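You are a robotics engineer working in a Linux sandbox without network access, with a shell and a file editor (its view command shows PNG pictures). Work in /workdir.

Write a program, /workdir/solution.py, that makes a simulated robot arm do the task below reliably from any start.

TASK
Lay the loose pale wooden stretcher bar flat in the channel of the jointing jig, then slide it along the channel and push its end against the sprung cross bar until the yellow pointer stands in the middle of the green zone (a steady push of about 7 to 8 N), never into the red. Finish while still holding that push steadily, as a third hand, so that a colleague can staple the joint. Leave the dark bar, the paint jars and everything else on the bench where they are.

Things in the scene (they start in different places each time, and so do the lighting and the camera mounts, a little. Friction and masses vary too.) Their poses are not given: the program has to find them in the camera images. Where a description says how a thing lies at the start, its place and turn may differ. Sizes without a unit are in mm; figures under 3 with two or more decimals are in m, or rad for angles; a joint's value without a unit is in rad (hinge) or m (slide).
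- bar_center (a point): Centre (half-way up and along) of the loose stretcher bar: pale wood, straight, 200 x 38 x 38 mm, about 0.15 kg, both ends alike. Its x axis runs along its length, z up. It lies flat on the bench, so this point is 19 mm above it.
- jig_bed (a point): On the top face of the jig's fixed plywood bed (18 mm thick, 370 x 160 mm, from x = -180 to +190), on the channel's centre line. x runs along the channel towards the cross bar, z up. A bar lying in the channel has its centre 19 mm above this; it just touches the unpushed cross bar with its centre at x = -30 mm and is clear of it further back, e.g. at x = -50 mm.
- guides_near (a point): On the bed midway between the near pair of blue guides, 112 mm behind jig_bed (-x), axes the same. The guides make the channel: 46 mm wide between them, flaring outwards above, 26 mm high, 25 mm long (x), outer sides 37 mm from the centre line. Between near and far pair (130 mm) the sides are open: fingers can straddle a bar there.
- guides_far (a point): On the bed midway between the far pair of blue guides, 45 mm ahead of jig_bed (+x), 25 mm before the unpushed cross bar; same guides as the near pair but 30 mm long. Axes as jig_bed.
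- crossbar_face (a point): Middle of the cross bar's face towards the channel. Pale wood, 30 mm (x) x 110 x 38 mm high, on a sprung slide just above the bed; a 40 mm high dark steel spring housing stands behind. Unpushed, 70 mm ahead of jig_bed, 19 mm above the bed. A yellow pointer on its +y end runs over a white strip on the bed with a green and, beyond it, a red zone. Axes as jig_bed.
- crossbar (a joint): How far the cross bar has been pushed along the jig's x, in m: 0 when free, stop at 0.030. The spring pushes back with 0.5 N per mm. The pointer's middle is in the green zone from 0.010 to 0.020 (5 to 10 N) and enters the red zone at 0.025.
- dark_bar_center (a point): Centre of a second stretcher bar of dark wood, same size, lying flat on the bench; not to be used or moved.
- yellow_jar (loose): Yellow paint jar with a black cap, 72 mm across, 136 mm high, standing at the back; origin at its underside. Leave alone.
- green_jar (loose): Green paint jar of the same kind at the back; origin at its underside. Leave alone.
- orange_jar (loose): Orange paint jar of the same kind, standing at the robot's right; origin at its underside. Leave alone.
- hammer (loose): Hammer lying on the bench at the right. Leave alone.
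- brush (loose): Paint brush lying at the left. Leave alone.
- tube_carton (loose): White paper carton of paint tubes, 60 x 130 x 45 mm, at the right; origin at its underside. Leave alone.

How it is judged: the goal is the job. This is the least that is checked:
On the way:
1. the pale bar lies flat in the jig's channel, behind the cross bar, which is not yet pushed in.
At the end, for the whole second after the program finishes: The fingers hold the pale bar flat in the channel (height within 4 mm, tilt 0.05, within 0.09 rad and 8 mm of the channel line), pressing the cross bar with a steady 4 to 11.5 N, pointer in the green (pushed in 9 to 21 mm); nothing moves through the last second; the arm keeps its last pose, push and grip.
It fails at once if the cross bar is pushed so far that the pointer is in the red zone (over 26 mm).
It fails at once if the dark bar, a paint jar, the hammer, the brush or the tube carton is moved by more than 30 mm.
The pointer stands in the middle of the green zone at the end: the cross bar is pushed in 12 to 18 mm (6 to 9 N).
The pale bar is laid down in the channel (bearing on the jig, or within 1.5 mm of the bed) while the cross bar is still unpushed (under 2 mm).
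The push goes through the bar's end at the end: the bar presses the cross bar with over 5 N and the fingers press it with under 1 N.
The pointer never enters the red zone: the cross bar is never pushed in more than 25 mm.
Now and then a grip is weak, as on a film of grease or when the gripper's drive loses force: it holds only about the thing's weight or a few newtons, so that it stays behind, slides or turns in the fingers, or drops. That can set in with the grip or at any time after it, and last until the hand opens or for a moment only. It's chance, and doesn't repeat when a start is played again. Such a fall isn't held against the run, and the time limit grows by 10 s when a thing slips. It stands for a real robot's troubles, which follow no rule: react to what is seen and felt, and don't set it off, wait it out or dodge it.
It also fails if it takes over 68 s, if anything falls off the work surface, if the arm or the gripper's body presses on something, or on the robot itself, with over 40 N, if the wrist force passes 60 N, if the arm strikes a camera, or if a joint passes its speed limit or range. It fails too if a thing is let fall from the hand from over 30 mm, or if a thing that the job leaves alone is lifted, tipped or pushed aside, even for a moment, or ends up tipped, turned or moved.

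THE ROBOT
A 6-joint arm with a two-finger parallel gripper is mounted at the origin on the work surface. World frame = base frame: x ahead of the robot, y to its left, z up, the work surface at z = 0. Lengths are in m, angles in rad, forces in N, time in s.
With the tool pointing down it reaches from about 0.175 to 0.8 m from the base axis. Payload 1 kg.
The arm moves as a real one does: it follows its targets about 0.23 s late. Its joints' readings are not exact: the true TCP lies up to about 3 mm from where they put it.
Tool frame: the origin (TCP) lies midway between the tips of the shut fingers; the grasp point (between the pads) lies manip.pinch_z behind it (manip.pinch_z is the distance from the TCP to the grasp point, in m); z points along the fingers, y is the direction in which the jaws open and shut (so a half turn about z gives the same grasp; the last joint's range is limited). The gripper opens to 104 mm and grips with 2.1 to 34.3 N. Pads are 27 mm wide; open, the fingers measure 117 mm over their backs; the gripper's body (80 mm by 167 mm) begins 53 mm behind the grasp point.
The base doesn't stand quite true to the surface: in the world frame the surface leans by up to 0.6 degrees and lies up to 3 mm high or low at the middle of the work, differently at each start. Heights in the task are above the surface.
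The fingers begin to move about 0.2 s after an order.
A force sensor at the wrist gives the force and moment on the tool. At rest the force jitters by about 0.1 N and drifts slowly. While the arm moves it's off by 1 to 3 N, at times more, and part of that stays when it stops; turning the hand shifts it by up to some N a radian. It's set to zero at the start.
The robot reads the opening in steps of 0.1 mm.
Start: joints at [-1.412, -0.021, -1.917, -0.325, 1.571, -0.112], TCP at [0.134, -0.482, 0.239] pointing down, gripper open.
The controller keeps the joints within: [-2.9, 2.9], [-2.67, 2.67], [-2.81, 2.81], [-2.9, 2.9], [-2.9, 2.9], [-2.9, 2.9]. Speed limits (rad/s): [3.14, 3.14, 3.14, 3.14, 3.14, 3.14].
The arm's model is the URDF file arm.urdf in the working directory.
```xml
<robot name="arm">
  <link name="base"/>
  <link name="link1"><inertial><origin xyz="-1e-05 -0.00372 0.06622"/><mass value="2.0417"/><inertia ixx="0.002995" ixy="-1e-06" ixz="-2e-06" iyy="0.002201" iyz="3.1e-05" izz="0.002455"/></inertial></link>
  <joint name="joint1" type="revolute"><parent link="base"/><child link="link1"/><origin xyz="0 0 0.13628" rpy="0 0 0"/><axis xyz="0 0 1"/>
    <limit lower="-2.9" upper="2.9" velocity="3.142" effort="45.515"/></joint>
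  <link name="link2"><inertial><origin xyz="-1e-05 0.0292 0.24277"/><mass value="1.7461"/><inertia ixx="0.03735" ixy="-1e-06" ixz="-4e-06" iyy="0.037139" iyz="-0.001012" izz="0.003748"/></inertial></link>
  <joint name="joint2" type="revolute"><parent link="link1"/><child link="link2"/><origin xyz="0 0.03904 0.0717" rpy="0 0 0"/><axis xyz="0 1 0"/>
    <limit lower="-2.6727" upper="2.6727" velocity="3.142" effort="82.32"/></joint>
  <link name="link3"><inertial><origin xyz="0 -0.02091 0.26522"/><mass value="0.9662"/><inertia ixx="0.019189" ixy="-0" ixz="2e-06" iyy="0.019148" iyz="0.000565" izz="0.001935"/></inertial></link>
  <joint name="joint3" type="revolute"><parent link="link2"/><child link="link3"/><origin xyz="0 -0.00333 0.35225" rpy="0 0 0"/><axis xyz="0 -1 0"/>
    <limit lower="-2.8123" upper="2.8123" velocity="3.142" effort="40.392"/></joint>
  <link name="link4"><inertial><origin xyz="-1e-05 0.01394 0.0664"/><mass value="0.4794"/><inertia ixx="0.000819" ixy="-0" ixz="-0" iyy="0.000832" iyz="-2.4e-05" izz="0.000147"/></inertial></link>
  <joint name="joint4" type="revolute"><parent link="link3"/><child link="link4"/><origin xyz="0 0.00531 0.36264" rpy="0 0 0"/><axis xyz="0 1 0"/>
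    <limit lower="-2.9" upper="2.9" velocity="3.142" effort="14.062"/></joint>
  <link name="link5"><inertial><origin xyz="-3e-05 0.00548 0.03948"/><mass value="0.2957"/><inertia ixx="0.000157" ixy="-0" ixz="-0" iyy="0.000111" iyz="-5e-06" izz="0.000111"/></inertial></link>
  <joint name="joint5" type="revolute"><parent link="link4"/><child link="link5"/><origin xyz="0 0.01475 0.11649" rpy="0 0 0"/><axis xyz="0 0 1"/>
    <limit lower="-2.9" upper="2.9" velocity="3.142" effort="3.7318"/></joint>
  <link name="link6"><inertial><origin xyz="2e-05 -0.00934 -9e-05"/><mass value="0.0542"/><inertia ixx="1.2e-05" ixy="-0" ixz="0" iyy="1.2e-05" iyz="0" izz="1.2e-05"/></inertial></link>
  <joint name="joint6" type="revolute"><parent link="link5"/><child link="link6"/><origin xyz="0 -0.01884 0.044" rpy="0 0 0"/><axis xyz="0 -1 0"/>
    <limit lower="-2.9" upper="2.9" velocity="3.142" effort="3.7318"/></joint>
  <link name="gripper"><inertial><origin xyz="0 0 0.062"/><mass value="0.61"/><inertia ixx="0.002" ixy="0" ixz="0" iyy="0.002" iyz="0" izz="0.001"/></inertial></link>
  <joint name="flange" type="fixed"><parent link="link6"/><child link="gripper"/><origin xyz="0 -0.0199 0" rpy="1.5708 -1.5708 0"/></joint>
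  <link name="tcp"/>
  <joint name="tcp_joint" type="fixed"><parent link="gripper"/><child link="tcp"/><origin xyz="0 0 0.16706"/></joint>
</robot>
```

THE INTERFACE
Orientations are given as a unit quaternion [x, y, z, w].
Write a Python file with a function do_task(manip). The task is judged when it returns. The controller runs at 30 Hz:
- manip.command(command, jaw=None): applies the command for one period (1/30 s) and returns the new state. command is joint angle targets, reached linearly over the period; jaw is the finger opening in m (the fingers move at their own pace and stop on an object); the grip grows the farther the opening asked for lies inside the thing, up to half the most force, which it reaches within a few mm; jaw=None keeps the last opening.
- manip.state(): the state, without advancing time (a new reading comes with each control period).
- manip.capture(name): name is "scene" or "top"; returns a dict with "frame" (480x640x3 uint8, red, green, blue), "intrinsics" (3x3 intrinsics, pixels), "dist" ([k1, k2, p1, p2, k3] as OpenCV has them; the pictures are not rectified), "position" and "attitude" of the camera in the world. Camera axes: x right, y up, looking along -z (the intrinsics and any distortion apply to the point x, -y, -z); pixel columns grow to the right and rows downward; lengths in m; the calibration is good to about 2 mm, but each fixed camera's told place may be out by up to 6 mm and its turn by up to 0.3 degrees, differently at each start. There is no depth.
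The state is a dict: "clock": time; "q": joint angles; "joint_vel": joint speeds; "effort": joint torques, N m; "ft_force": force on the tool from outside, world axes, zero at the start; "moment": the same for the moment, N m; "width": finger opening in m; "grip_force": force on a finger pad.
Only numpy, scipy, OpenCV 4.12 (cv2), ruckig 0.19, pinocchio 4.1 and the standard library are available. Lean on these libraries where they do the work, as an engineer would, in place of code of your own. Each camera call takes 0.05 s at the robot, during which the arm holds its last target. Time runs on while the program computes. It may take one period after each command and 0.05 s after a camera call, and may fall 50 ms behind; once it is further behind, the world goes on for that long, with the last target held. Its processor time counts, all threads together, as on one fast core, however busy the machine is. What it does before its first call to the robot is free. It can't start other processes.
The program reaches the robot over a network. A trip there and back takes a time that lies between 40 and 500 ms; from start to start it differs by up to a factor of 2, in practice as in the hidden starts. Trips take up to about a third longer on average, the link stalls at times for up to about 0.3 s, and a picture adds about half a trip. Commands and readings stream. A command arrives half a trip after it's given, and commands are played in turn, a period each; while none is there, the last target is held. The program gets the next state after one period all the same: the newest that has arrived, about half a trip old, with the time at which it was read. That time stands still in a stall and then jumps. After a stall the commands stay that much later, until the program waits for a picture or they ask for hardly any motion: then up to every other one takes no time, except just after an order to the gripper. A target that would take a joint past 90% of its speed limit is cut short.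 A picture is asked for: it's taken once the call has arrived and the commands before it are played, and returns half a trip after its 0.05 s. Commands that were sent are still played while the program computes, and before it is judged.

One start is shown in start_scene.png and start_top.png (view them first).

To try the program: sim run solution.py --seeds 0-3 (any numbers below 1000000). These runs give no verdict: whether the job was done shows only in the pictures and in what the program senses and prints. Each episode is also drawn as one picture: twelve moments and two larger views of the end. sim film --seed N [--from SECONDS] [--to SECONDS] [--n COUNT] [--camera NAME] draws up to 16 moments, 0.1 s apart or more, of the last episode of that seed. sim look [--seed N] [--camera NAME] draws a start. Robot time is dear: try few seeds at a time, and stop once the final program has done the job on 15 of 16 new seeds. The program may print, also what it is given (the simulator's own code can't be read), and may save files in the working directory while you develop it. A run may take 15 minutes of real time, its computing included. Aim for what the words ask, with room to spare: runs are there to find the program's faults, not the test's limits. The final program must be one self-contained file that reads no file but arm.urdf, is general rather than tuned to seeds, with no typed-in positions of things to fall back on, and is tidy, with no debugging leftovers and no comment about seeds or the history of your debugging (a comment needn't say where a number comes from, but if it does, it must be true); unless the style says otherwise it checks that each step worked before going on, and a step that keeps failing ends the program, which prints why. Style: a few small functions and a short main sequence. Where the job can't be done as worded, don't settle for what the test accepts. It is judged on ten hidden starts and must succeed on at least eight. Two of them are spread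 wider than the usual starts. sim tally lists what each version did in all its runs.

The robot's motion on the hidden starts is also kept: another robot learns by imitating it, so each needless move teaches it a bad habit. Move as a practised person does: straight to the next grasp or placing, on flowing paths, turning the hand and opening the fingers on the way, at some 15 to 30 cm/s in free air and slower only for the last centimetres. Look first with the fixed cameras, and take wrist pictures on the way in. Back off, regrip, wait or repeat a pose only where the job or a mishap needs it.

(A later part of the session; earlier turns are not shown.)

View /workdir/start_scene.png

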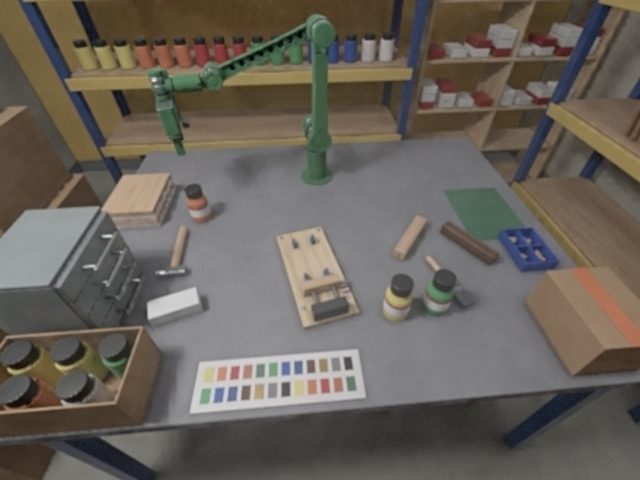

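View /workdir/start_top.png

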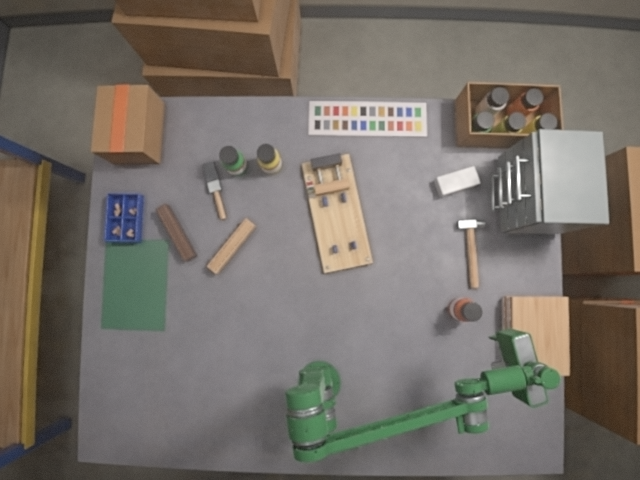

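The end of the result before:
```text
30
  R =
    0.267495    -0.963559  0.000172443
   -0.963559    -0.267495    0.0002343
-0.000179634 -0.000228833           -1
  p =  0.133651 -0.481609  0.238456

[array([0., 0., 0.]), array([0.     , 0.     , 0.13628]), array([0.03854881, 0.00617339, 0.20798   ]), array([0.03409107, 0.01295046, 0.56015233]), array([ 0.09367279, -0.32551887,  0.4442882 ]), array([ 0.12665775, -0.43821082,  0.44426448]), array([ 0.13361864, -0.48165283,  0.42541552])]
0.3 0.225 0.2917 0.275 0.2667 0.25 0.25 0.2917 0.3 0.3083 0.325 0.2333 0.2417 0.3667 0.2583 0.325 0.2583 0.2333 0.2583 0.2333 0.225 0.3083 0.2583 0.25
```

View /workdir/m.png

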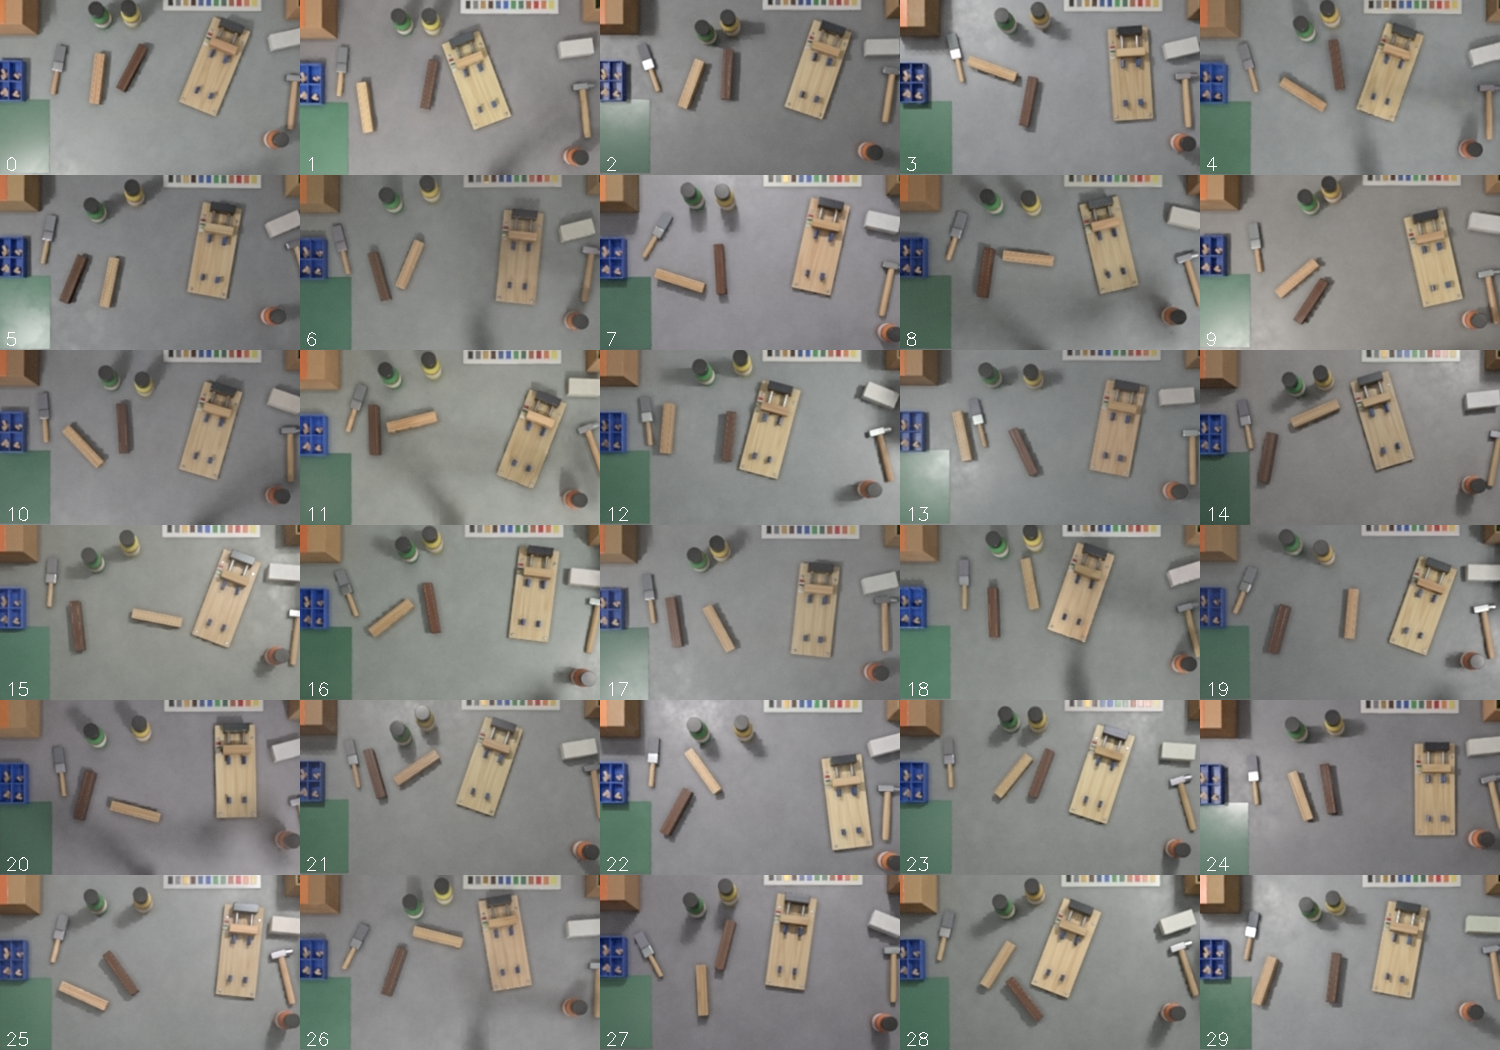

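```bash
cd /workdir; cat > vis.py <<'E'
import cv2, numpy as np
from itertools import product
from scipy.optimize import least_squares
from scipy.spatial.transform import Rotation
from scipy.ndimage import map_coordinates
cv2.setNumThreads(1)
BAR = np.array([0.200, 0.038, 0.038])
BED_TOP = 0.018
BAR_BOX = (-BAR / 2, BAR / 2)
BED_BOX = ((-0.180, -0.080, -BED_TOP), (0.190, 0.080, 0.0))
CELL = 0.004
MAP_X, MAP_Y = np.arange(0.05, 0.90, CELL), np.arange(-0.60, 0.72, CELL)

def heading(yaw): return np.array([np.cos(yaw), np.sin(yaw), 0.0])
def to_world(pose, pts):
    return np.asarray(pts) @ Rotation.from_euler('z', pose[3]).as_matrix().T + pose[:3]

class View:
    def __init__(self, shot):
        self.K, self.dist = shot["intrinsics"], shot["dist"]
        self.position = np.array(shot["position"])
        self.axes = Rotation.from_quat(shot["attitude"]).as_matrix() * [1, -1, -1]
        self.rgb = shot["frame"].astype(np.float32)
        self.rgb /= np.median(self.plan(self.rgb, 0.0, 4).reshape(-1, 3), axis=0)
        r, g, b = cv2.split(self.rgb)
        self.wood = (r + g) / 2 - b
        self.hue = (r - b) / (r + b + 0.1)
    def project(self, pts, error=np.zeros(6)):
        axes = Rotation.from_rotvec(error[3:]).as_matrix() @ self.axes
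        p = (pts - self.position - error[:3]) @ axes
        xy = p[..., :2] / p[..., 2:]
        r2 = (xy ** 2).sum(-1, keepdims=True)
        return xy * (1 + self.dist[0] * r2) * self.K[0,0] + self.K[:2, 2]
    def plan(self, image, z, step=1):
        x, y = np.meshgrid(MAP_X[::step], MAP_Y[::step], indexing="ij")
        uv = self.project(np.dstack([x, y, np.full_like(x, z)]))
        return cv2.remap(image, uv.astype(np.float32), None, cv2.INTER_LINEAR)

def find_rect(mask, length, width, yaws, rim=0.012):
    n = int((np.hypot(length, width) / 2 + 2*rim) / CELL)
    x, y = np.mgrid[-n:n + 1, -n:n + 1] * CELL
    best = (-1,)
    for yaw in yaws:
        out = np.maximum(abs(x * np.cos(yaw) + y * np.sin(yaw)) - length / 2, abs(y * np.cos(yaw) - x * np.sin(yaw)) - width / 2)
        inside, around = out < 0, (out > CELL) & (out < CELL+rim)
        score = cv2.filter2D(mask, -1, (inside / inside.sum() - around / around.sum()).astype(np.float32), borderType=cv2.BORDER_CONSTANT)
        i, j = np.unravel_index(score.argmax(), score.shape)
        best = max(best, (score[i, j], MAP_X[i], MAP_Y[j], yaw))
    return best

def outline(view, pose, box, reach, img='hue'):
    corners = np.array(list(product(*zip(*box))))
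    uv = view.project(to_world(pose, corners))
    hull = cv2.convexHull(uv.astype(np.float32), returnPoints=False).ravel()
    res=[]
    steps=np.arange(-reach,reach+.01,.25)
    for a,b in zip(hull,np.roll(hull,-1)):
        d=uv[b]-uv[a]; L=np.linalg.norm(d)
        if L<6: continue
        t=np.arange(2.5,L-2,1.5)[:,None]/L
        nrm=np.array([d[1],-d[0]])/L
        p=uv[a]+t*d
        s=p[:,None]+steps[:,None]*nrm
        prof=map_coordinates(getattr(view,img),[s[...,1],s[...,0]],order=1)
        inner,outer=prof[:,:4].mean(1),prof[:,-4:].mean(1)
        ok=(inner>0.13)&(abs(outer)<0.07)
        frac=np.clip((prof-outer[:,None])/(inner-outer+1e-6)[:,None],0,1).mean(1)
        off=(frac-.5)*(2*reach+.25)
        res.append(np.c_[corners[a]+t*(corners[b]-corners[a]),p+off[:,None]*nrm,np.tile(nrm,(len(t),1))][ok])
    return np.vstack(res)
def misfit(view,pose,e,err=np.zeros(6)):
    return ((view.project(to_world(pose,e[:,:3]),err)-e[:,3:5])*e[:,5:]).sum(1)
def fit(view,pose,box):
    pose=np.array(pose)
    for reach in (6,3.5,3.5):
        e=outline(view,pose,box,reach)
        mk=lambda v:np.array([v[0],v[1],pose[2],v[2]])
        r=least_squares(lambda v:misfit(view,mk(v),e),pose[[0,1,3]],loss='soft_l1',f_scale=.5,x_scale=[1,1,10])
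        pose=mk(r.x)
    return pose,e,r.fun
if __name__=='__main__':
  import pickle,time
  np.set_printoptions(precision=1,suppress=True,linewidth=200)
  tiles=[]
  for s in range(30):
    d=pickle.load(open(f'data/s{s}.pkl','rb'));t0=time.time()
    top,sc=View(d['top']),View(d['scene'])
    w=top.plan(top.wood,.03)
    m=np.clip((w-.1)/.2,0,1)
    j=find_rect(m,.37,.16,np.radians(np.arange(-90,90,4)))
    lvl=np.median(w[int((j[1]-MAP_X[0])/CELL)-10:,int((j[2]-MAP_Y[0])/CELL)-10:][:20,:20])
    m=np.clip((w/lvl-.45)/.3,0,1)
    b=find_rect(m,.2,.038,np.radians(np.arange(-90,90,4)))
    t1=time.time()
    o=[]
    for v in (top,sc):
        o.append((fit(v,[j[1],j[2],.018,j[3]],BED_BOX),fit(v,[b[1],b[2],.019,b[3]],BAR_BOX)))
    S=[1e3,1e3,1e3,57.3]
    print(s,f'{j[0]:.2f} {b[0]:.2f} {lvl:.2f} t {t1-t0:.2f} {time.time()-t1:.2f}',o[0][0][0]*S,o[0][1][0]*S,(o[1][0][0]-o[0][0][0])*S,(o[1][1][0]-o[0][1][0])*S,[(len(x[1]),round(x[2].std(),2)) for y in o for x in y])
    if s in(0,13,21):
      row=[]
      for v,oo,(x0,y0) in zip((top,sc),o,((140,130),(210,190))):
        im=cv2.resize(np.clip(v.hue[y0:y0+170,x0:x0+290]*500+60,0,255).astype('u1'),None,fx=3,fy=3,interpolation=cv2.INTER_CUBIC);im=cv2.cvtColor(im,8)
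        for f,box in zip(oo,(BED_BOX,BAR_BOX)):
          for p in f[1][:,3:5]: cv2.circle(im,tuple(np.round((p-[x0,y0]+.5)*3-.5).astype(int)),0,(0,0,255),-1)
          for p in v.project(to_world(f[0],f[1][:,:3])): cv2.circle(im,tuple(np.round((p-[x0,y0]+.5)*3-.5).astype(int)),0,(0,255,0),-1)
        row.append(im)
      tiles.append(np.hstack(row))
  cv2.imwrite('m.png',np.vstack(tiles))
E
OMP_NUM_THREADS=1 python3 vis.py
```

View /workdir/m.png

```text
0 0.69 0.97 0.30 t 0.32 0.19 [ 582.2 -157.1   18.   -22.5] [537.7 311.   19.   -6.7] [1202.7 -453.3    0.     6.8] [-20.4   4.1   0.   -0.5] [(148, np.float64(0.26)), (87, np.float64(0.1)), (10, np.float64(0.89)), (14, np.float64(0.08))]
1 0.76 0.93 0.33 t 0.34 0.03 [527.   -7.6  18.   20.5] [423.2 441.6  19.    7.7] [11.7 10.9  0.  -4.7] [ 4.8 -8.2  0.  -1.1] [(121, np.float64(0.24)), (87, np.float64(0.1)), (0, np.float64(nan)), (36, np.float64(0.19))]
2 0.78 0.96 0.34 t 0.32 0.04 [ 567.9 -172.2   18.   -18.8] [515.3 335.2  19.  -20.3] [ 958.5 -309.7    0.     0.9] [115.5 -47.9   0.   -0.9] [(141, np.float64(0.3)), (87, np.float64(0.12)), (0, np.float64(nan)), (22, np.float64(0.53))]
3 0.70 0.96 0.32 t 0.31 0.03 [ 549.7 -224.6   18.     3.6] [574.3 331.2  19.   70.5] [649.2  48.5   0.   -0.6] [0.9 3.1 0.  0.7] [(153, np.float64(0.2)), (83, np.float64(0.21)), (0, np.float64(nan)), (65, np.float64(0.07))]
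4 0.77 0.95 0.33 t 0.31 2.88 [559.3 -56.7  18.  -19.6] [475.7 289.6  19.   58. ] [1311.3 -252.6    0.    78. ] [-10.4   4.3   0.    0.1] [(155, np.float64(0.18)), (85, np.float64(0.11)), (3, np.float64(0.21)), (74, np.float64(0.09))]
5 0.73 0.95 0.32 t 0.30 0.03 [ 546.1 -159.    18.   -10. ] [422.7 261.9  19.  -11.6] [ 8.  -4.   0.   2.3] [-2.8  8.9  0.  -6.4] [(145, np.float64(0.25)), (88, np.float64(0.15)), (3, np.float64(0.04)), (7, np.float64(0.14))]
6 0.51 0.96 0.24 t 0.30 0.04 [ 518.1 -178.8   18.    -5.4] [495.3 264.3  19.  -22.6] [ 0.2  5.7  0.  -0.4] [ 2.3 11.9  0.  -4.4] [(77, np.float64(0.2)), (87, np.float64(0.14)), (0, np.float64(nan)), (4, np.float64(0.06))]
7 0.75 0.95 0.34 t 0.32 0.03 [ 558.2 -181.4   18.   -12.5] [427.5 382.5  19.   72. ] [ 838.4 -191.4    0.    -0.4] [-5.1  8.3  0.   0.6] [(159, np.float64(0.23)), (86, np.float64(0.17)), (0, np.float64(nan)), (77, np.float64(0.12))]
8 0.73 0.96 0.32 t 0.31 0.04 [ 566.2 -136.7   18.    12.8] [520.8 191.3  19.   83.1] [ 0.2 -0.8  0.   0.2] [ 6.2 -2.2  0.  -0.2] [(134, np.float64(0.23)), (87, np.float64(0.13)), (1, np.float64(0.0)), (79, np.float64(0.1))]
9 0.68 0.96 0.29 t 0.30 0.04 [ 514.3 -236.6   18.    12.6] [439.4 311.   19.  -49.6] [  8.7 -37.4   0.    2.7] [-30.2 -16.9   0.   19.9] [(45, np.float64(0.4)), (85, np.float64(0.13)), (3, np.float64(0.1)), (9, np.float64(0.19))]
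10 0.73 0.96 0.31 t 0.30 0.02 [ 524.7 -141.3   18.   -16.5] [466.5 367.5  19.   43.5] [ 1.3  1.3  0.  -1.5] [-5.5  8.5  0.  -0. ] [(130, np.float64(0.21)), (85, np.float64(0.14)), (0, np.float64(nan)), (9, np.float64(0.04))]
11 0.56 0.92 0.26 t 0.30 0.10 [ 492.3 -224.    18.   -21.5] [564.5 254.1  19.  -75.9] [ 972.2 -569.5    0.   176.1] [ 5.2 -3.2  0.  -0.5] [(79, np.float64(0.22)), (85, np.float64(0.12)), (0, np.float64(nan)), (81, np.float64(0.13))]
12 0.76 0.93 0.33 t 0.32 0.04 [526.3  25.7  18.  -15.3] [537.2 434.8  19.   -4.3] [ 3.5 -1.2  0.  -0.2] [ 1.2 -6.   0.   0.7] [(141, np.float64(0.25)), (87, np.float64(0.08)), (1, np.float64(0.0)), (37, np.float64(0.09))]
13 0.65 0.94 0.29 t 0.32 0.03 [ 533.7 -170.6   18.   -10.8] [508.6 452.4  19.   12.2] [-4.8 -0.7  0.   0.8] [-2.9 -2.1  0.  -0. ] [(146, np.float64(0.23)), (56, np.float64(0.16)), (22, np.float64(0.09)), (34, np.float64(0.19))]
14 0.54 0.97 0.25 t 0.32 0.02 [554.4 -14.8  18.   10. ] [595.6 241.6  19.  -66.7] [ 11.6 -13.2   0.    8. ] [ 2.4 -1.6  0.   0.7] [(3, np.float64(0.0)), (87, np.float64(0.17)), (0, np.float64(nan)), (0, np.float64(nan))]
15 0.51 0.96 0.24 t 0.32 0.03 [ 553.9 -203.2   18.   -20.6] [477.5  61.2  19.   79.6] [ 2.4  4.8  0.  -4.1] [ 5.5 12.5  0.   0. ] [(0, np.float64(nan)), (52, np.float64(0.39)), (0, np.float64(nan)), (41, np.float64(0.06))]
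16 0.65 0.94 0.28 t 0.31 0.05 [ 570.5 -233.9   18.    -7.6] [482.1 339.1  19.  -52.5] [ 2.6 27.5  0.  -9.1] [5.3 8.7 0.  0.8] [(67, np.float64(0.28)), (87, np.float64(0.11)), (1, np.float64(0.0)), (62, np.float64(0.09))]
17 0.55 0.95 0.25 t 0.30 0.05 [ 505.8 -162.4   18.    -5.5] [438.1 225.3  19.   29. ] [ 979.7 -264.2    0.   177.9] [ 6.8 -1.2  0.   0. ] [(33, np.float64(0.15)), (80, np.float64(0.15)), (0, np.float64(nan)), (32, np.float64(0.1))]
18 0.70 0.95 0.29 t 0.31 0.02 [577.4 -20.8  18.  -19.4] [618.7 182.5  19.   10.3] [0.6 0.8 0.  1.4] [-0.7  1.5  0.  -0.3] [(119, np.float64(0.24)), (83, np.float64(0.1)), (0, np.float64(nan)), (0, np.float64(nan))]
19 0.78 0.90 0.37 t 0.31 0.03 [ 523.5 -188.    18.   -20.5] [496.7  98.2  19.   -5.1] [ 528.4 -220.7    0.     3.4] [-13.   -3.1   0.    0.6] [(127, np.float64(0.33)), (87, np.float64(0.09)), (0, np.float64(nan)), (64, np.float64(0.26))]
20 0.76 0.91 0.35 t 0.31 0.02 [ 561.5 -244.7   18.     0.6] [407.  161.4  19.   75.2] [4.5 4.7 0.  1.4] [ 3.   2.4  0.  -1.1] [(88, np.float64(0.26)), (87, np.float64(0.15)), (0, np.float64(nan)), (51, np.float64(0.21))]
21 0.70 0.89 0.30 t 0.32 0.04 [578.9 -55.8  18.  -19.5] [580.4 236.6  19.  -54.8] [1119.6 -364.9    0.     1.8] [-10.3  -5.    0.   -0.4] [(65, np.float64(0.19)), (64, np.float64(0.19)), (0, np.float64(nan)), (51, np.float64(0.09))]
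22 0.74 0.93 0.32 t 0.31 0.03 [ 435.6 -290.5   18.     7.1] [564.9 289.2  19.   35.6] [-99.3  -0.1   0.   -2.1] [ 1.1 -1.2  0.  -1.6] [(101, np.float64(0.25)), (82, np.float64(0.1)), (0, np.float64(nan)), (0, np.float64(nan))]
numpy/_core/_methods.py:222: RuntimeWarning: Degrees of freedom <= 0 for slice
  ret = _var(a, axis=axis, dtype=dtype, out=out, ddof=ddof,
numpy/_core/_methods.py:180: RuntimeWarning: invalid value encountered in divide
  arrmean = um.true_divide(arrmean, div, out=arrmean,
numpy/_core/_methods.py:214: RuntimeWarning: invalid value encountered in scalar divide
  ret = ret.dtype.type(ret / rcount)
Traceback (most recent call last):
  File "/workdir/vis.py", line 97, in <module>
    o.append((fit(v,[j[1],j[2],.018,j[3]],BED_BOX),fit(v,[b[1],b[2],.019,b[3]],BAR_BOX)))
              ~~~^^^^^^^^^^^^^^^^^^^^^^^^^^^^^^^^^
  File "/workdir/vis.py", line 76, in fit
    e=outline(view,pose,box,reach)
  File "/workdir/vis.py", line 70, in outline
    return np.vstack(res)
           ~~~~~~~~~^^^^^
ValueError: need at least one array to concatenate
```

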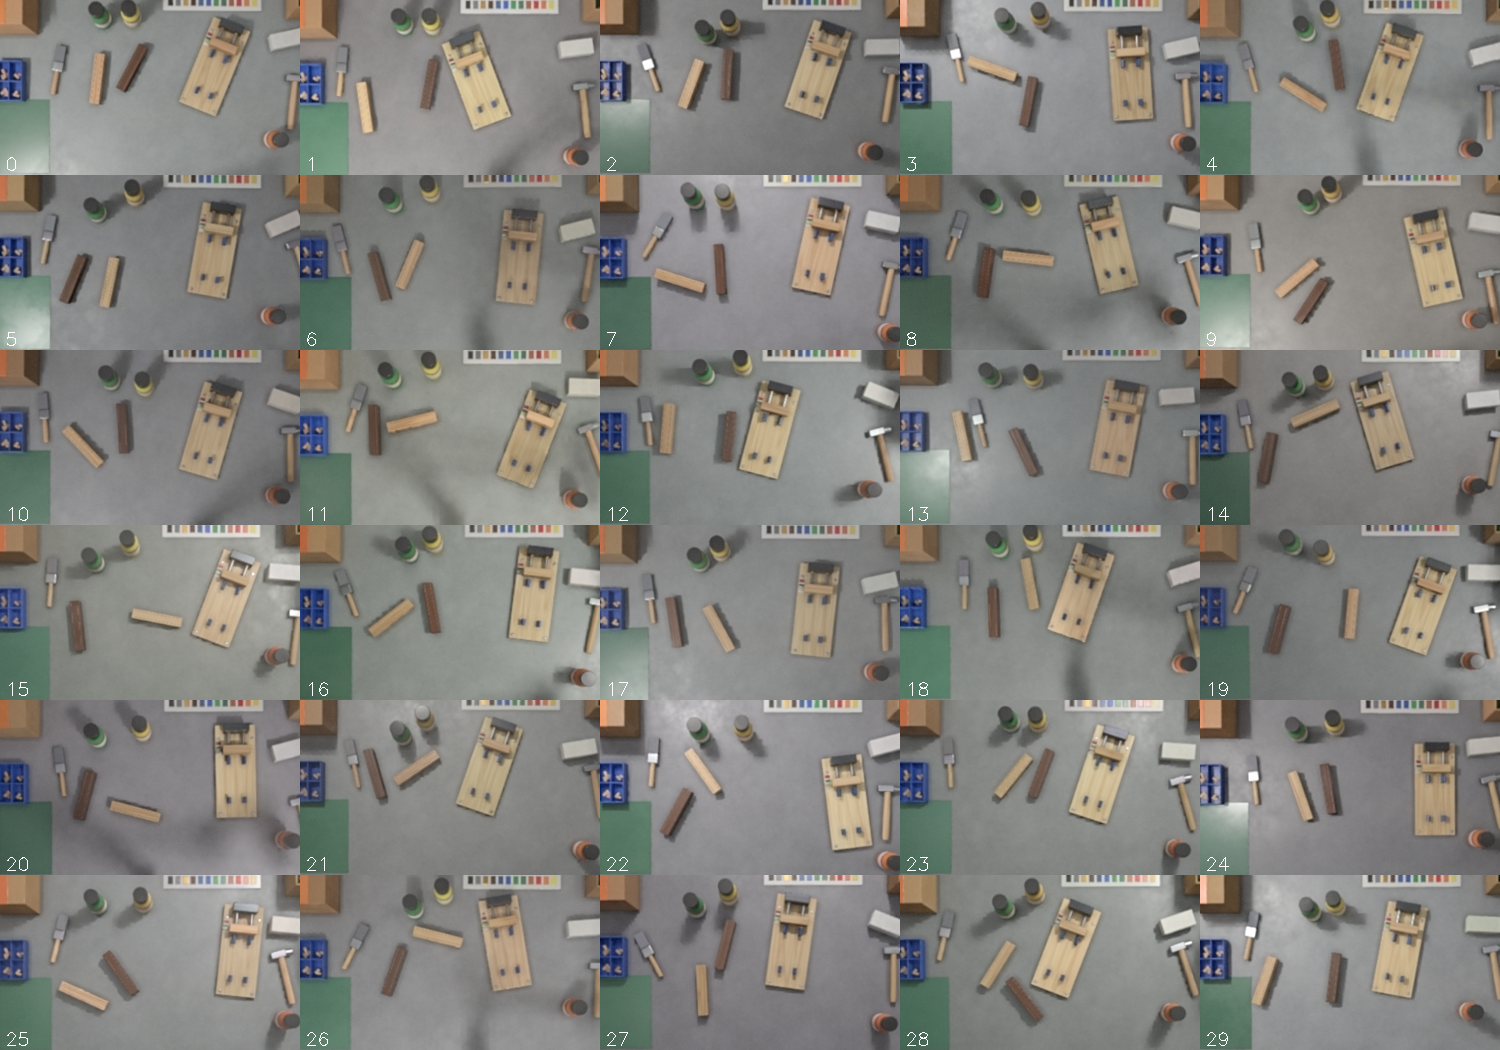

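```bash
cd /workdir; cat > t.py <<'E'
from vis import *
import pickle
R=[]
for s in (14,15,21):
    d=pickle.load(open(f'data/s{s}.pkl','rb'));row=[]
    for n,(x0,y0) in (('top',(190,130)),('scene',(220,190))):
        v=View(d[n]);c=np.s_[y0:y0+170,x0:x0+230]
        a=[d[n]['frame'][c][...,::-1],cv2.cvtColor(np.clip(v.hue[c]*700+60,0,255).astype('u1'),8)]
        row+=[cv2.resize(x,None,fx=2,fy=2,interpolation=cv2.INTER_CUBIC) for x in a]
        print(np.percentile(v.hue[c],[5,50,88,95,99]))
    R.append(np.hstack(row))
cv2.imwrite('m.png',np.vstack(R))
E
python3 t.py
```

View /workdir/m.png

```text
[-0.00914238 -0.0046547   0.1086896   0.13576595  0.16562377]
[-0.00941916 -0.00516141  0.07924918  0.10402947  0.15043366]
[-0.00583133 -0.00156509  0.11124947  0.13282015  0.1627014 ]
[-0.00850868 -0.00419408  0.10590864  0.1301261   0.18763989]
[-0.00666109 -0.00066208  0.12437312  0.14487049  0.16995078]
[-0.00725578 -0.00303048  0.10064225  0.13126207  0.18889997]
```

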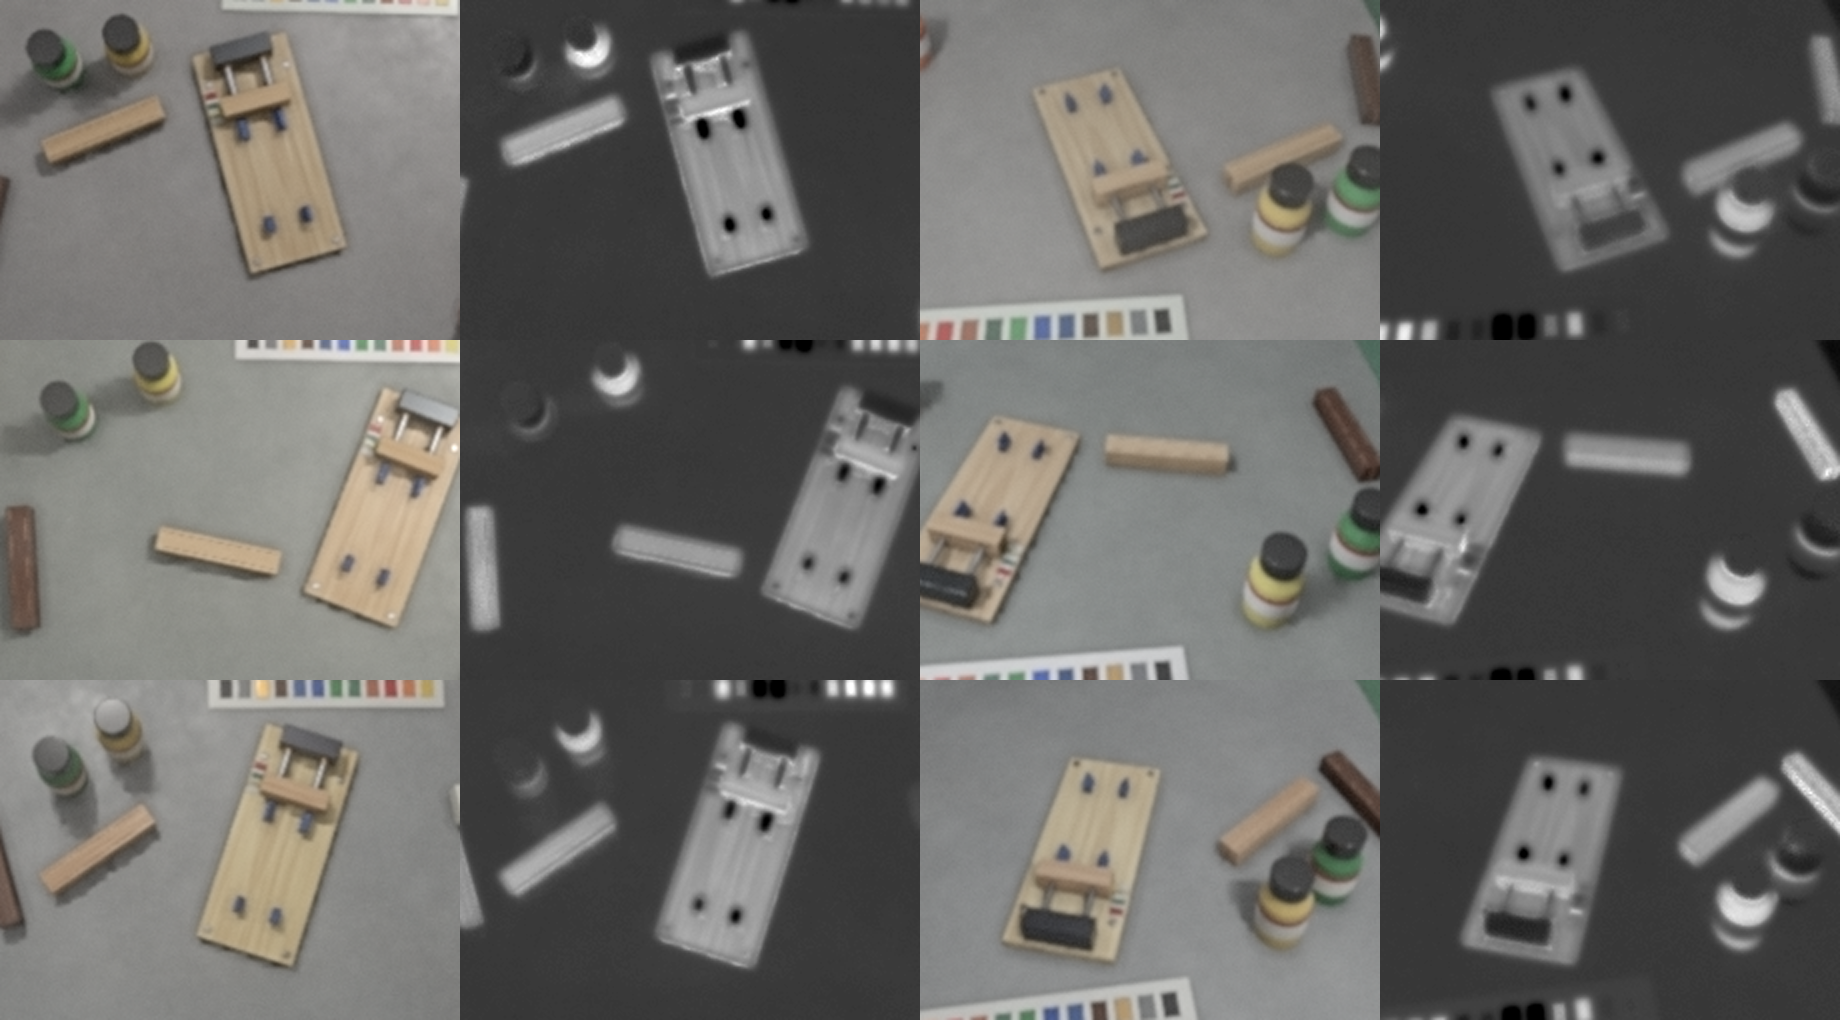

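```bash
cd /workdir; sed -i 's/ok=(inner>0.13)&(abs(outer)<0.07)/ok=(inner>0.06)\&(inner<.25)\&(abs(outer)<0.03)/; s/round(x\[2\].std(),2)/round(float(x[2].std()),2)/; s/for reach in (6,3.5,3.5)/for reach in (7,4.5,4.5)/' vis.py; OMP_NUM_THREADS=1 python3 vis.py
```

View /workdir/m.png

```text
0 0.69 0.97 0.30 t 0.31 0.04 [ 582.3 -156.3   18.   -22.4] [537.6 310.6  19.   -6.5] [-10.4  -2.7   0.    0.3] [-21.9   4.9   0.   -0.3] [(187, 0.4), (87, 0.16), (185, 0.44), (73, 0.18)]
1 0.76 0.93 0.33 t 0.31 0.03 [526.9  -7.2  18.   20.5] [423.2 441.4  19.    7.8] [14.3 -9.6  0.  -0. ] [ 4.8 -8.3  0.  -0.1] [(178, 0.34), (87, 0.18), (170, 0.39), (71, 0.2)]
2 0.78 0.96 0.34 t 0.30 0.03 [ 568.6 -170.9   18.   -18.7] [515.3 334.9  19.  -20.3] [-0.1  5.   0.   0.1] [-14.4   4.6   0.   -0.5] [(182, 0.48), (87, 0.19), (180, 0.38), (61, 0.58)]
3 0.70 0.96 0.32 t 0.30 0.03 [ 550.7 -224.3   18.     3.7] [574.7 330.9  19.   70.6] [5.9 5.1 0.  0.1] [0.7 4.1 0.  0.6] [(184, 0.29), (83, 0.22), (177, 0.33), (88, 0.09)]
4 0.77 0.95 0.33 t 0.30 0.03 [559.3 -56.9  18.  -19.6] [475.6 289.8  19.   57.9] [0.5 0.5 0.  0.7] [-10.7   4.8   0.    0.2] [(183, 0.27), (85, 0.19), (176, 0.44), (86, 0.15)]
5 0.73 0.95 0.32 t 0.30 0.03 [ 546.2 -158.4   18.    -9.9] [422.5 262.2  19.  -11.8] [ 7.  -3.5  0.   0.3] [-5.4 -1.2  0.   0.5] [(182, 0.39), (88, 0.2), (178, 0.4), (62, 0.39)]
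6 0.51 0.96 0.24 t 0.30 0.03 [ 518.4 -177.7   18.    -5.7] [495.4 264.8  19.  -22.6] [ 5.1  1.8  0.  -0. ] [-1.4  3.   0.   0.9] [(186, 0.31), (87, 0.19), (166, 0.29), (68, 0.38)]
7 0.75 0.95 0.34 t 0.30 0.03 [ 558.8 -180.9   18.   -12.3] [427.6 382.3  19.   72. ] [ 1.4  2.8  0.  -0.4] [-5.4  9.1  0.   0.6] [(187, 0.37), (86, 0.21), (191, 0.31), (87, 0.14)]
8 0.73 0.96 0.32 t 0.30 0.03 [ 566.6 -136.7   18.    12.8] [520.4 191.1  19.   83.3] [11.1  2.2  0.   0.3] [ 6.9 -1.5  0.  -0.5] [(182, 0.35), (87, 0.13), (177, 0.27), (90, 0.15)]
9 0.68 0.96 0.29 t 0.29 0.03 [ 513.2 -236.3   18.    12.6] [439.2 311.8  19.  -49.7] [-2.   1.7  0.   0.5] [-13.1   3.3   0.    0.4] [(179, 0.46), (87, 0.14), (168, 0.4), (67, 0.23)]
10 0.73 0.96 0.31 t 0.30 0.03 [ 524.7 -141.2   18.   -16.2] [466.2 368.2  19.   43.4] [5.8 4.2 0.  0.2] [-3.8  8.6  0.  -0.3] [(186, 0.29), (85, 0.15), (174, 0.34), (86, 0.16)]
11 0.56 0.92 0.26 t 0.30 0.03 [ 492.3 -223.9   18.   -21.5] [565.2 254.2  19.  -76.1] [ 7.6 -3.3  0.   0. ] [ 4.4 -3.4  0.  -0.5] [(180, 0.39), (85, 0.14), (156, 0.28), (86, 0.17)]
12 0.76 0.93 0.33 t 0.30 0.03 [527.   25.2  18.  -15.1] [537.5 435.1  19.   -4.1] [ 7.2 -3.4  0.   0. ] [ 3.3 -6.8  0.   0.1] [(187, 0.42), (87, 0.12), (171, 0.39), (73, 0.38)]
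13 0.65 0.94 0.29 t 0.30 0.03 [ 533.7 -170.    18.   -10.8] [507.7 452.2  19.   12. ] [-2.9 -1.5  0.  -0.1] [-10.1  -2.7   0.   -0.5] [(185, 0.38), (85, 0.19), (173, 0.38), (79, 0.28)]
14 0.54 0.97 0.25 t 0.30 0.03 [560.7 -28.7  18.   16.5] [595.8 241.4  19.  -66.7] [ 8.1 -1.1  0.   0.2] [ 0.7 -1.5  0.   0.4] [(176, 0.39), (87, 0.23), (172, 0.25), (79, 0.6)]
15 0.51 0.96 0.24 t 0.29 0.03 [ 552.5 -202.    18.   -21.1] [478.9  74.2  19.   78.8] [ 9.7 -2.7  0.   0.2] [ 4.  -1.8  0.   0.6] [(167, 0.36), (87, 0.26), (188, 0.25), (88, 0.11)]
16 0.65 0.94 0.28 t 0.29 0.03 [ 570.1 -233.5   18.    -7.2] [482.4 339.2  19.  -52.5] [ 8.4 11.4  0.  -0.1] [5.7 8.6 0.  0.7] [(182, 0.46), (87, 0.14), (175, 0.29), (70, 0.2)]
17 0.55 0.95 0.25 t 0.29 0.03 [ 506.1 -161.5   18.    -6. ] [438.  225.9  19.   28.8] [14.6 -6.4  0.   0. ] [ 5.4 -6.6  0.  -0.3] [(182, 0.37), (87, 0.14), (168, 0.32), (76, 0.21)]
18 0.70 0.95 0.29 t 0.29 0.03 [577.9 -20.2  18.  -19.5] [618.6 182.8  19.   10.2] [ 6.1  0.6  0.  -0.2] [2.  1.4 0.  0.4] [(180, 0.34), (83, 0.15), (155, 0.36), (66, 0.09)]
19 0.78 0.90 0.37 t 0.31 0.03 [ 523.4 -187.8   18.   -20.2] [496.7  97.9  19.   -5. ] [-6.4 -5.2  0.   0.2] [-13.3  -3.1   0.    0.6] [(182, 0.46), (87, 0.14), (175, 0.35), (68, 0.35)]
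20 0.76 0.91 0.35 t 0.32 0.03 [ 561.7 -242.7   18.     0.9] [406.6 161.4  19.   75.3] [3.4 3.4 0.  0.1] [ 3.1  2.2  0.  -0.7] [(174, 0.44), (87, 0.16), (161, 0.39), (80, 0.19)]
21 0.70 0.89 0.30 t 0.32 0.04 [578.5 -54.5  18.  -19. ] [580.3 235.1  19.  -55.8] [-2.2 -7.   0.   0.3] [-10.8  -4.    0.    0.3] [(185, 0.35), (87, 0.19), (182, 0.38), (80, 0.1)]
22 0.74 0.93 0.32 t 0.33 0.03 [ 433.4 -290.    18.     6.8] [564.9 289.3  19.   35.6] [ 5.9  7.5  0.  -0.1] [-2.3  7.1  0.  -0.3] [(190, 0.43), (85, 0.11), (155, 0.44), (71, 0.13)]
23 0.74 0.97 0.32 t 0.31 0.03 [ 546.2 -102.6   18.   -17.9] [547.7 249.5  19.  -38.7] [ 2.7  5.5  0.  -0. ] [-5.7  7.1  0.  -0.4] [(176, 0.42), (85, 0.14), (181, 0.33), (75, 0.18)]
24 0.75 0.93 0.34 t 0.31 0.03 [ 488.7 -242.3   18.     0.7] [465.3 298.   19.   19.7] [ 8.2 -6.6  0.  -0.1] [ 4.1 -4.8  0.  -0.2] [(186, 0.44), (86, 0.18), (169, 0.38), (78, 0.18)]
25 0.56 0.98 0.26 t 0.31 0.03 [ 541.5 -258.8   18.    -5.9] [366.5 369.   19.   65.6] [ 9.5 -2.5  0.  -0.2] [10.5 -0.9  0.  -0.5] [(172, 0.35), (85, 0.18), (177, 0.3), (82, 0.09)]
26 0.63 0.94 0.28 t 0.33 0.03 [ 575.6 -120.    18.     9.5] [606.  150.   19.   76.1] [15.7  2.8  0.   0.2] [ 9.   3.1  0.  -0.3] [(181, 0.33), (85, 0.13), (174, 0.26), (98, 0.23)]
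27 0.76 0.97 0.36 t 0.32 0.04 [575.2 -61.8  18.   -8.2] [388.1 294.5  19.    2.5] [ 7.   6.   0.  -0.1] [0.6 5.6 0.  0.1] [(182, 0.46), (87, 0.22), (182, 0.25), (65, 0.17)]
28 0.77 0.93 0.35 t 0.33 0.03 [548.5  42.6  18.  -21.6] [492.9 312.1  19.  -32.3] [10.6 -2.1  0.  -0.2] [ 1.  -0.5  0.  -0.5] [(177, 0.46), (87, 0.18), (182, 0.37), (69, 0.16)]
29 0.76 0.93 0.34 t 0.32 0.03 [548.2 -97.9  18.  -10.6] [429.2 442.3  19.  -19. ] [ 9.  -4.   0.  -0.4] [10.4 -2.7  0.  -0.3] [(188, 0.34), (89, 0.17), (176, 0.36), (54, 0.36)]
```

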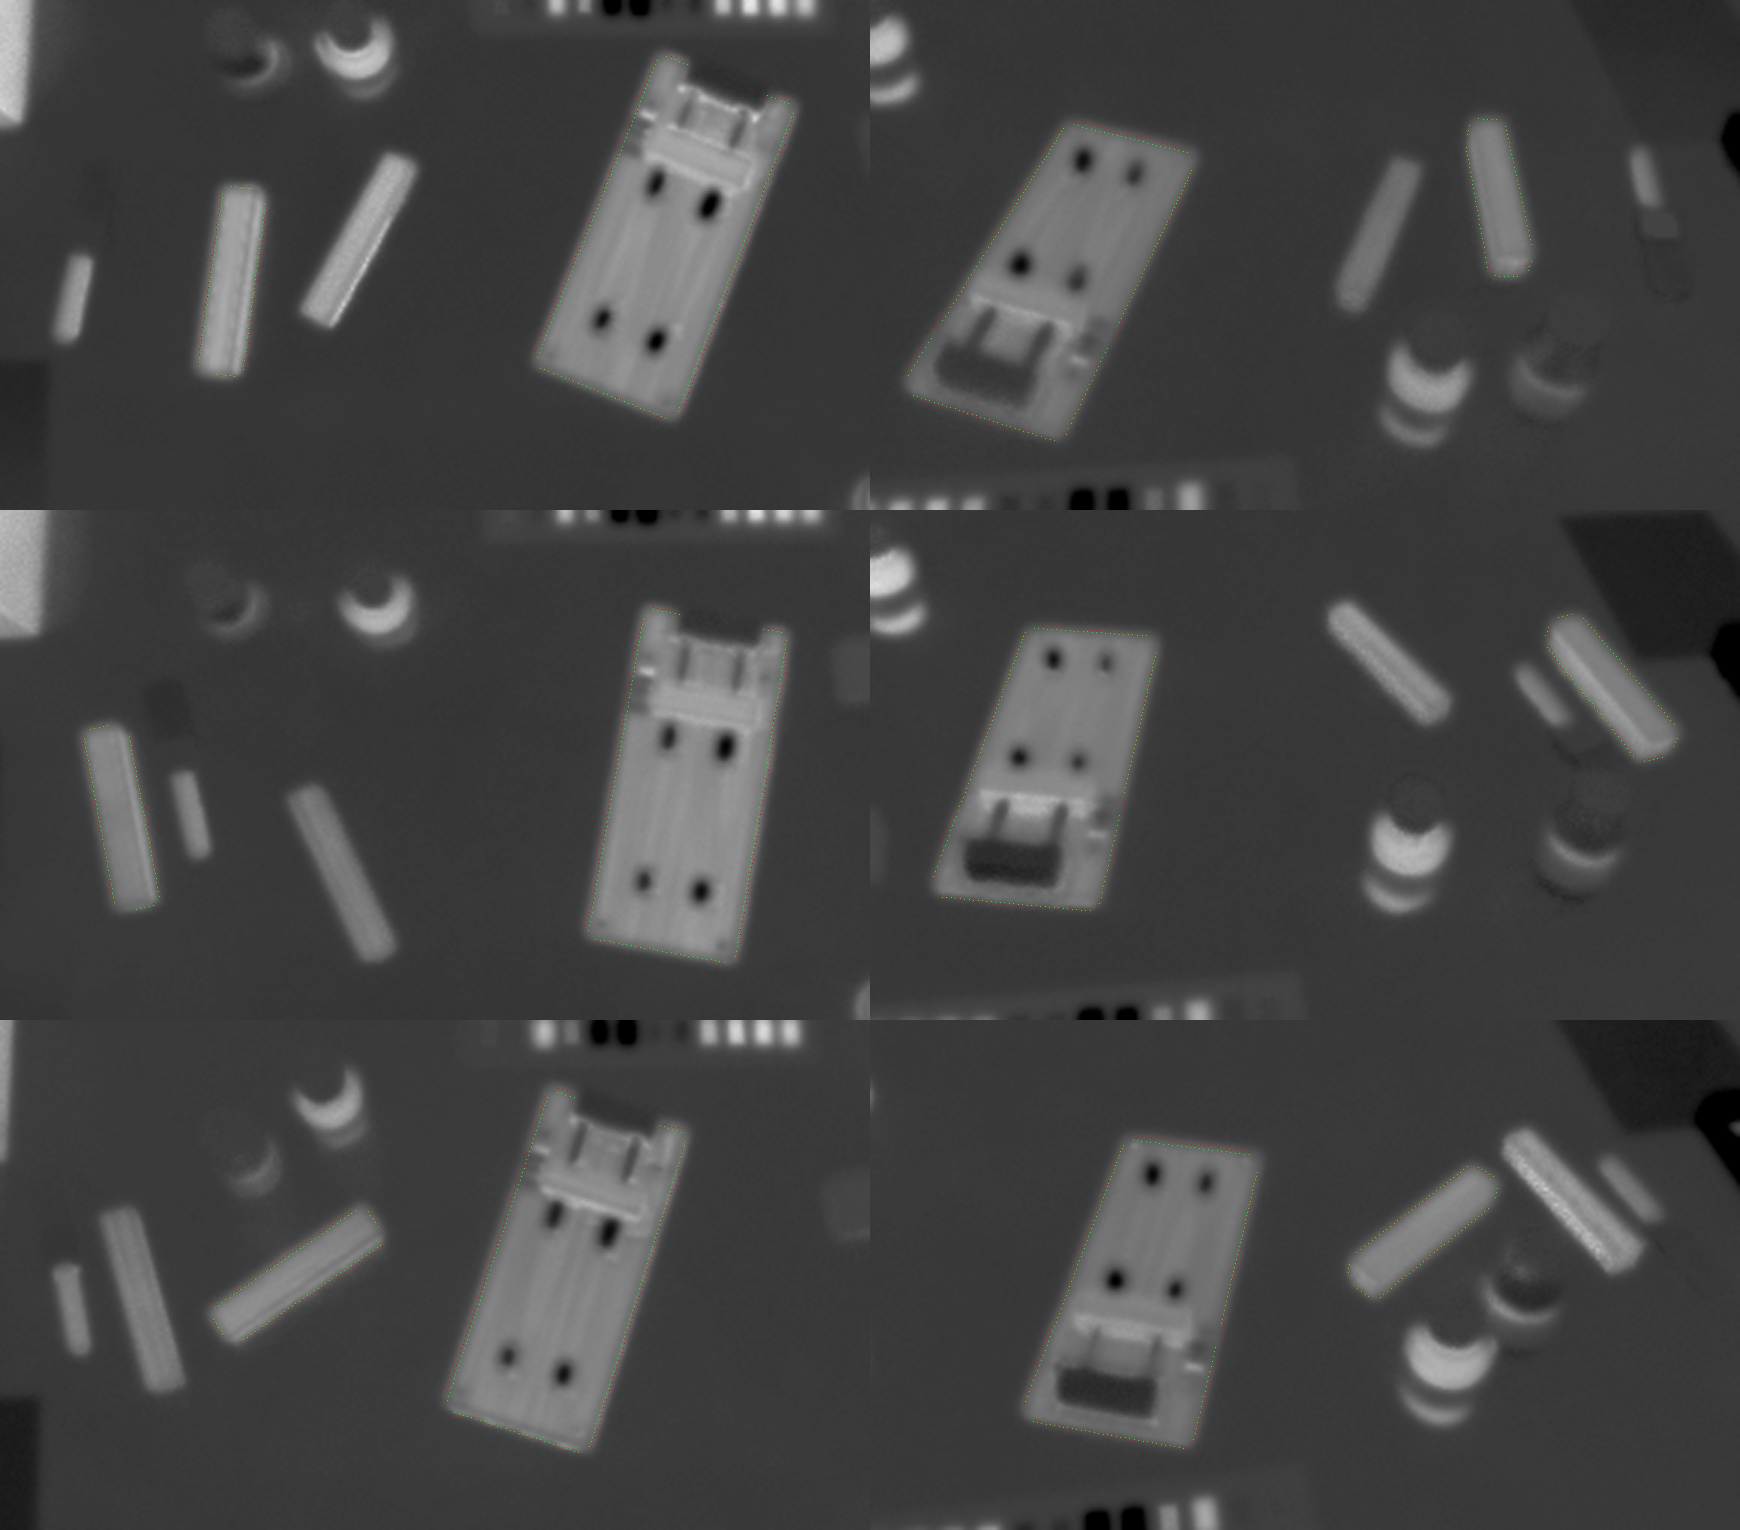

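```bash
cd /workdir; cat > rec.py <<'E'

# ---- dev recorder
import pickle as _p
_task=do_task
class _Rec:
    def __init__(s,m): s.m=m; s.pinch_z=m.pinch_z; s.log=[]; s.shots=[]
    def state(s): return s.m.state()
    def command(s,q,jaw=None):
        r=s.m.command(q,jaw); s.log.append(dict(r,cmd=np.array(q),jaw=jaw)); return r
    def capture(s,n):
        r=s.m.capture(n); s.shots.append(dict(r,name=n,i=len(s.log),state=s.m.state())); return r
def do_task(m):
    r=_Rec(m)
    try: _task(r)
    finally:
        k=f"{abs(r.shots[0]['position'][0])*1e7:.0f}"
        _p.dump((r.log,r.shots),open(f'logs/g_{k}.pkl','wb')); print('KEY',k)
E
cat > go.sh <<'E'
#!/bin/bash
cat $1 rec.py > dev.py; sim run dev.py --seeds $2 > o.txt; grep -v KEY o.txt
awk '/^seed/{s=$2;sub(":","",s)} /KEY/{print "mv logs/g_"$2".pkl logs/s"s".pkl"}' o.txt | sh
E
chmod +x go.sh; mkdir -p logs
sed '/^if __name__/,$d' vis.py > exp.py; cat >> exp.py <<'E'
import pinocchio as pin, ruckig
from scipy.interpolate import BSpline
DT=1/30
model=pin.buildModelFromUrdf('arm.urdf'); data=model.createData(); TCP=model.getFrameId('tcp')
def fk(q):
    pin.framesForwardKinematics(model,data,np.asarray(q)); return data.oMf[TCP]
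def pose_of(q):
    T=fk(q); return np.r_[T.translation,np.arctan2(T.rotation[1,0],T.rotation[0,0])]
def ik(p,q):
    c,s=np.cos(p[3]),np.sin(p[3]); G=pin.SE3(np.array([[c,s,0],[s,-c,0],[0,0,-1.]]),np.array(p[:3]))
    for _ in range(4):
        e=pin.log(fk(q).actInv(G)).vector
        q=q+np.linalg.solve(pin.computeFrameJacobian(model,data,q,TCP),e)
    return q
def do_task(m):
    top,sc=View(m.capture('top')),View(m.capture('scene'))
    w=top.plan(top.wood,.03); mm=np.clip((w-.1)/.1,0,1)
    j=find_rect(mm,.37,.16,np.radians(np.arange(-60,60,4)))
    lvl=np.median(w[int((j[1]-MAP_X[0])/CELL)-10:,int((j[2]-MAP_Y[0])/CELL)-10:][:20,:20])
    b=find_rect(np.clip((w/lvl-.45)/.3,0,1),.2,.038,np.radians(np.arange(-90,90,4)))
    J=[fit(v,[j[1],j[2],.018,j[3]],BED_BOX)[0] for v in (top,sc)]
    B=[fit(v,[b[1],b[2],.019,b[3]],BAR_BOX)[0] for v in (top,sc)]
    W=np.array([.2,.5,0,.3]); jig=J[0]+W*(J[1]-J[0]); bar=B[0]+W*(B[1]-B[0]); print(jig,bar)
    S={'q':np.array(m.state()['q'])}; S['p']=pose_of(S['q'])
    def step(p,jaw=None):
        S['p']=np.array(p);S['q']=ik(p,S['q']); return m.command(S['q'],jaw)
    def hold(n,jaw=None):
        for _ in range(n): s=step(S['p'],jaw)
        return s
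    def go(p,T,jaw=None):
        p0=S['p'];n=int(T*30)
        for i in range(1,n+1):
            u=i/n; step(p0+(p-p0)*u**3*(10-15*u+6*u*u),jaw)
    def pics(): m.capture('scene');m.capture('top')
    Z=np.array([0,0,1,0.])
    g=bar.copy();g[2]=.010
    go(g+.16*Z,4,.07);go(g,1.5);hold(10);pics();hold(30,.02);pics();go(g+.14*Z,1.2);hold(15);pics()
    p=np.r_[to_world(jig,[-.05,0,.010]),jig[3]]
    go(p+.14*Z,2);go(p+.04*Z,1);hold(15);pics()
    go(p+.008*Z,1.2);f0=hold(15)['ft_force']
    for i in range(90):
        s=step(S['p']-Z*.008*DT)
        if s['ft_force'][2]-f0[2]>5:break
    hold(20);zc=pose_of(s['q'])[2];print('zc',zc);p=S['p'].copy();p[2]=zc+.001;go(p,.4);f0=hold(20)['ft_force'];pics()
    h=np.r_[heading(jig[3]),0]
    for i in range(150):
        s=step(S['p']+h*.012*DT)
        if (s['ft_force']-f0)@h[:3]>6.3:break
    hold(45);pics();go(S['p']+h*.002,.5);hold(30);pics()
E
./go.sh exp.py 0-2
```

```text
seed 0: ran (29.25 s, 0.32 s of it while the program computed)
  peaks (forces smoothed over 0.04 s; joint_speed as a share of its limit): {'wrist_N': 33.63, 'joint_speed': 0.4}
  printed:
    [ 0.58024233 -0.15765141  0.018      -0.38977835] [ 0.53324299  0.31303608  0.019      -0.11497183]
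    zc 0.02534270724029522
seed 1: ran (28.99 s, 0.3 s of it while the program computed)
  peaks (forces smoothed over 0.04 s; joint_speed as a share of its limit): {'wrist_N': 31.21, 'joint_speed': 0.53}
  printed:
    [ 0.52972397 -0.01191837  0.018       0.356555  ] [0.42420278 0.43722829 0.019      0.13551921]
    zc 0.0274005730120869
seed 2: ran (29.11 s, 0.33 s of it while the program computed)
  peaks (forces smoothed over 0.04 s; joint_speed as a share of its limit): {'wrist_N': 35.09, 'joint_speed': 0.42}
  printed:
    [ 0.56853229 -0.16829897  0.018      -0.32694572] [ 0.51239932  0.33724772  0.019      -0.35630675]
    zc 0.029049802624309923
seed 0 drawn, picture: /workdir/pics/film_33_0.png
seed 1 drawn, picture: /workdir/pics/film_33_1.png
seed 2 drawn, picture: /workdir/pics/film_33_2.png
3 run
```

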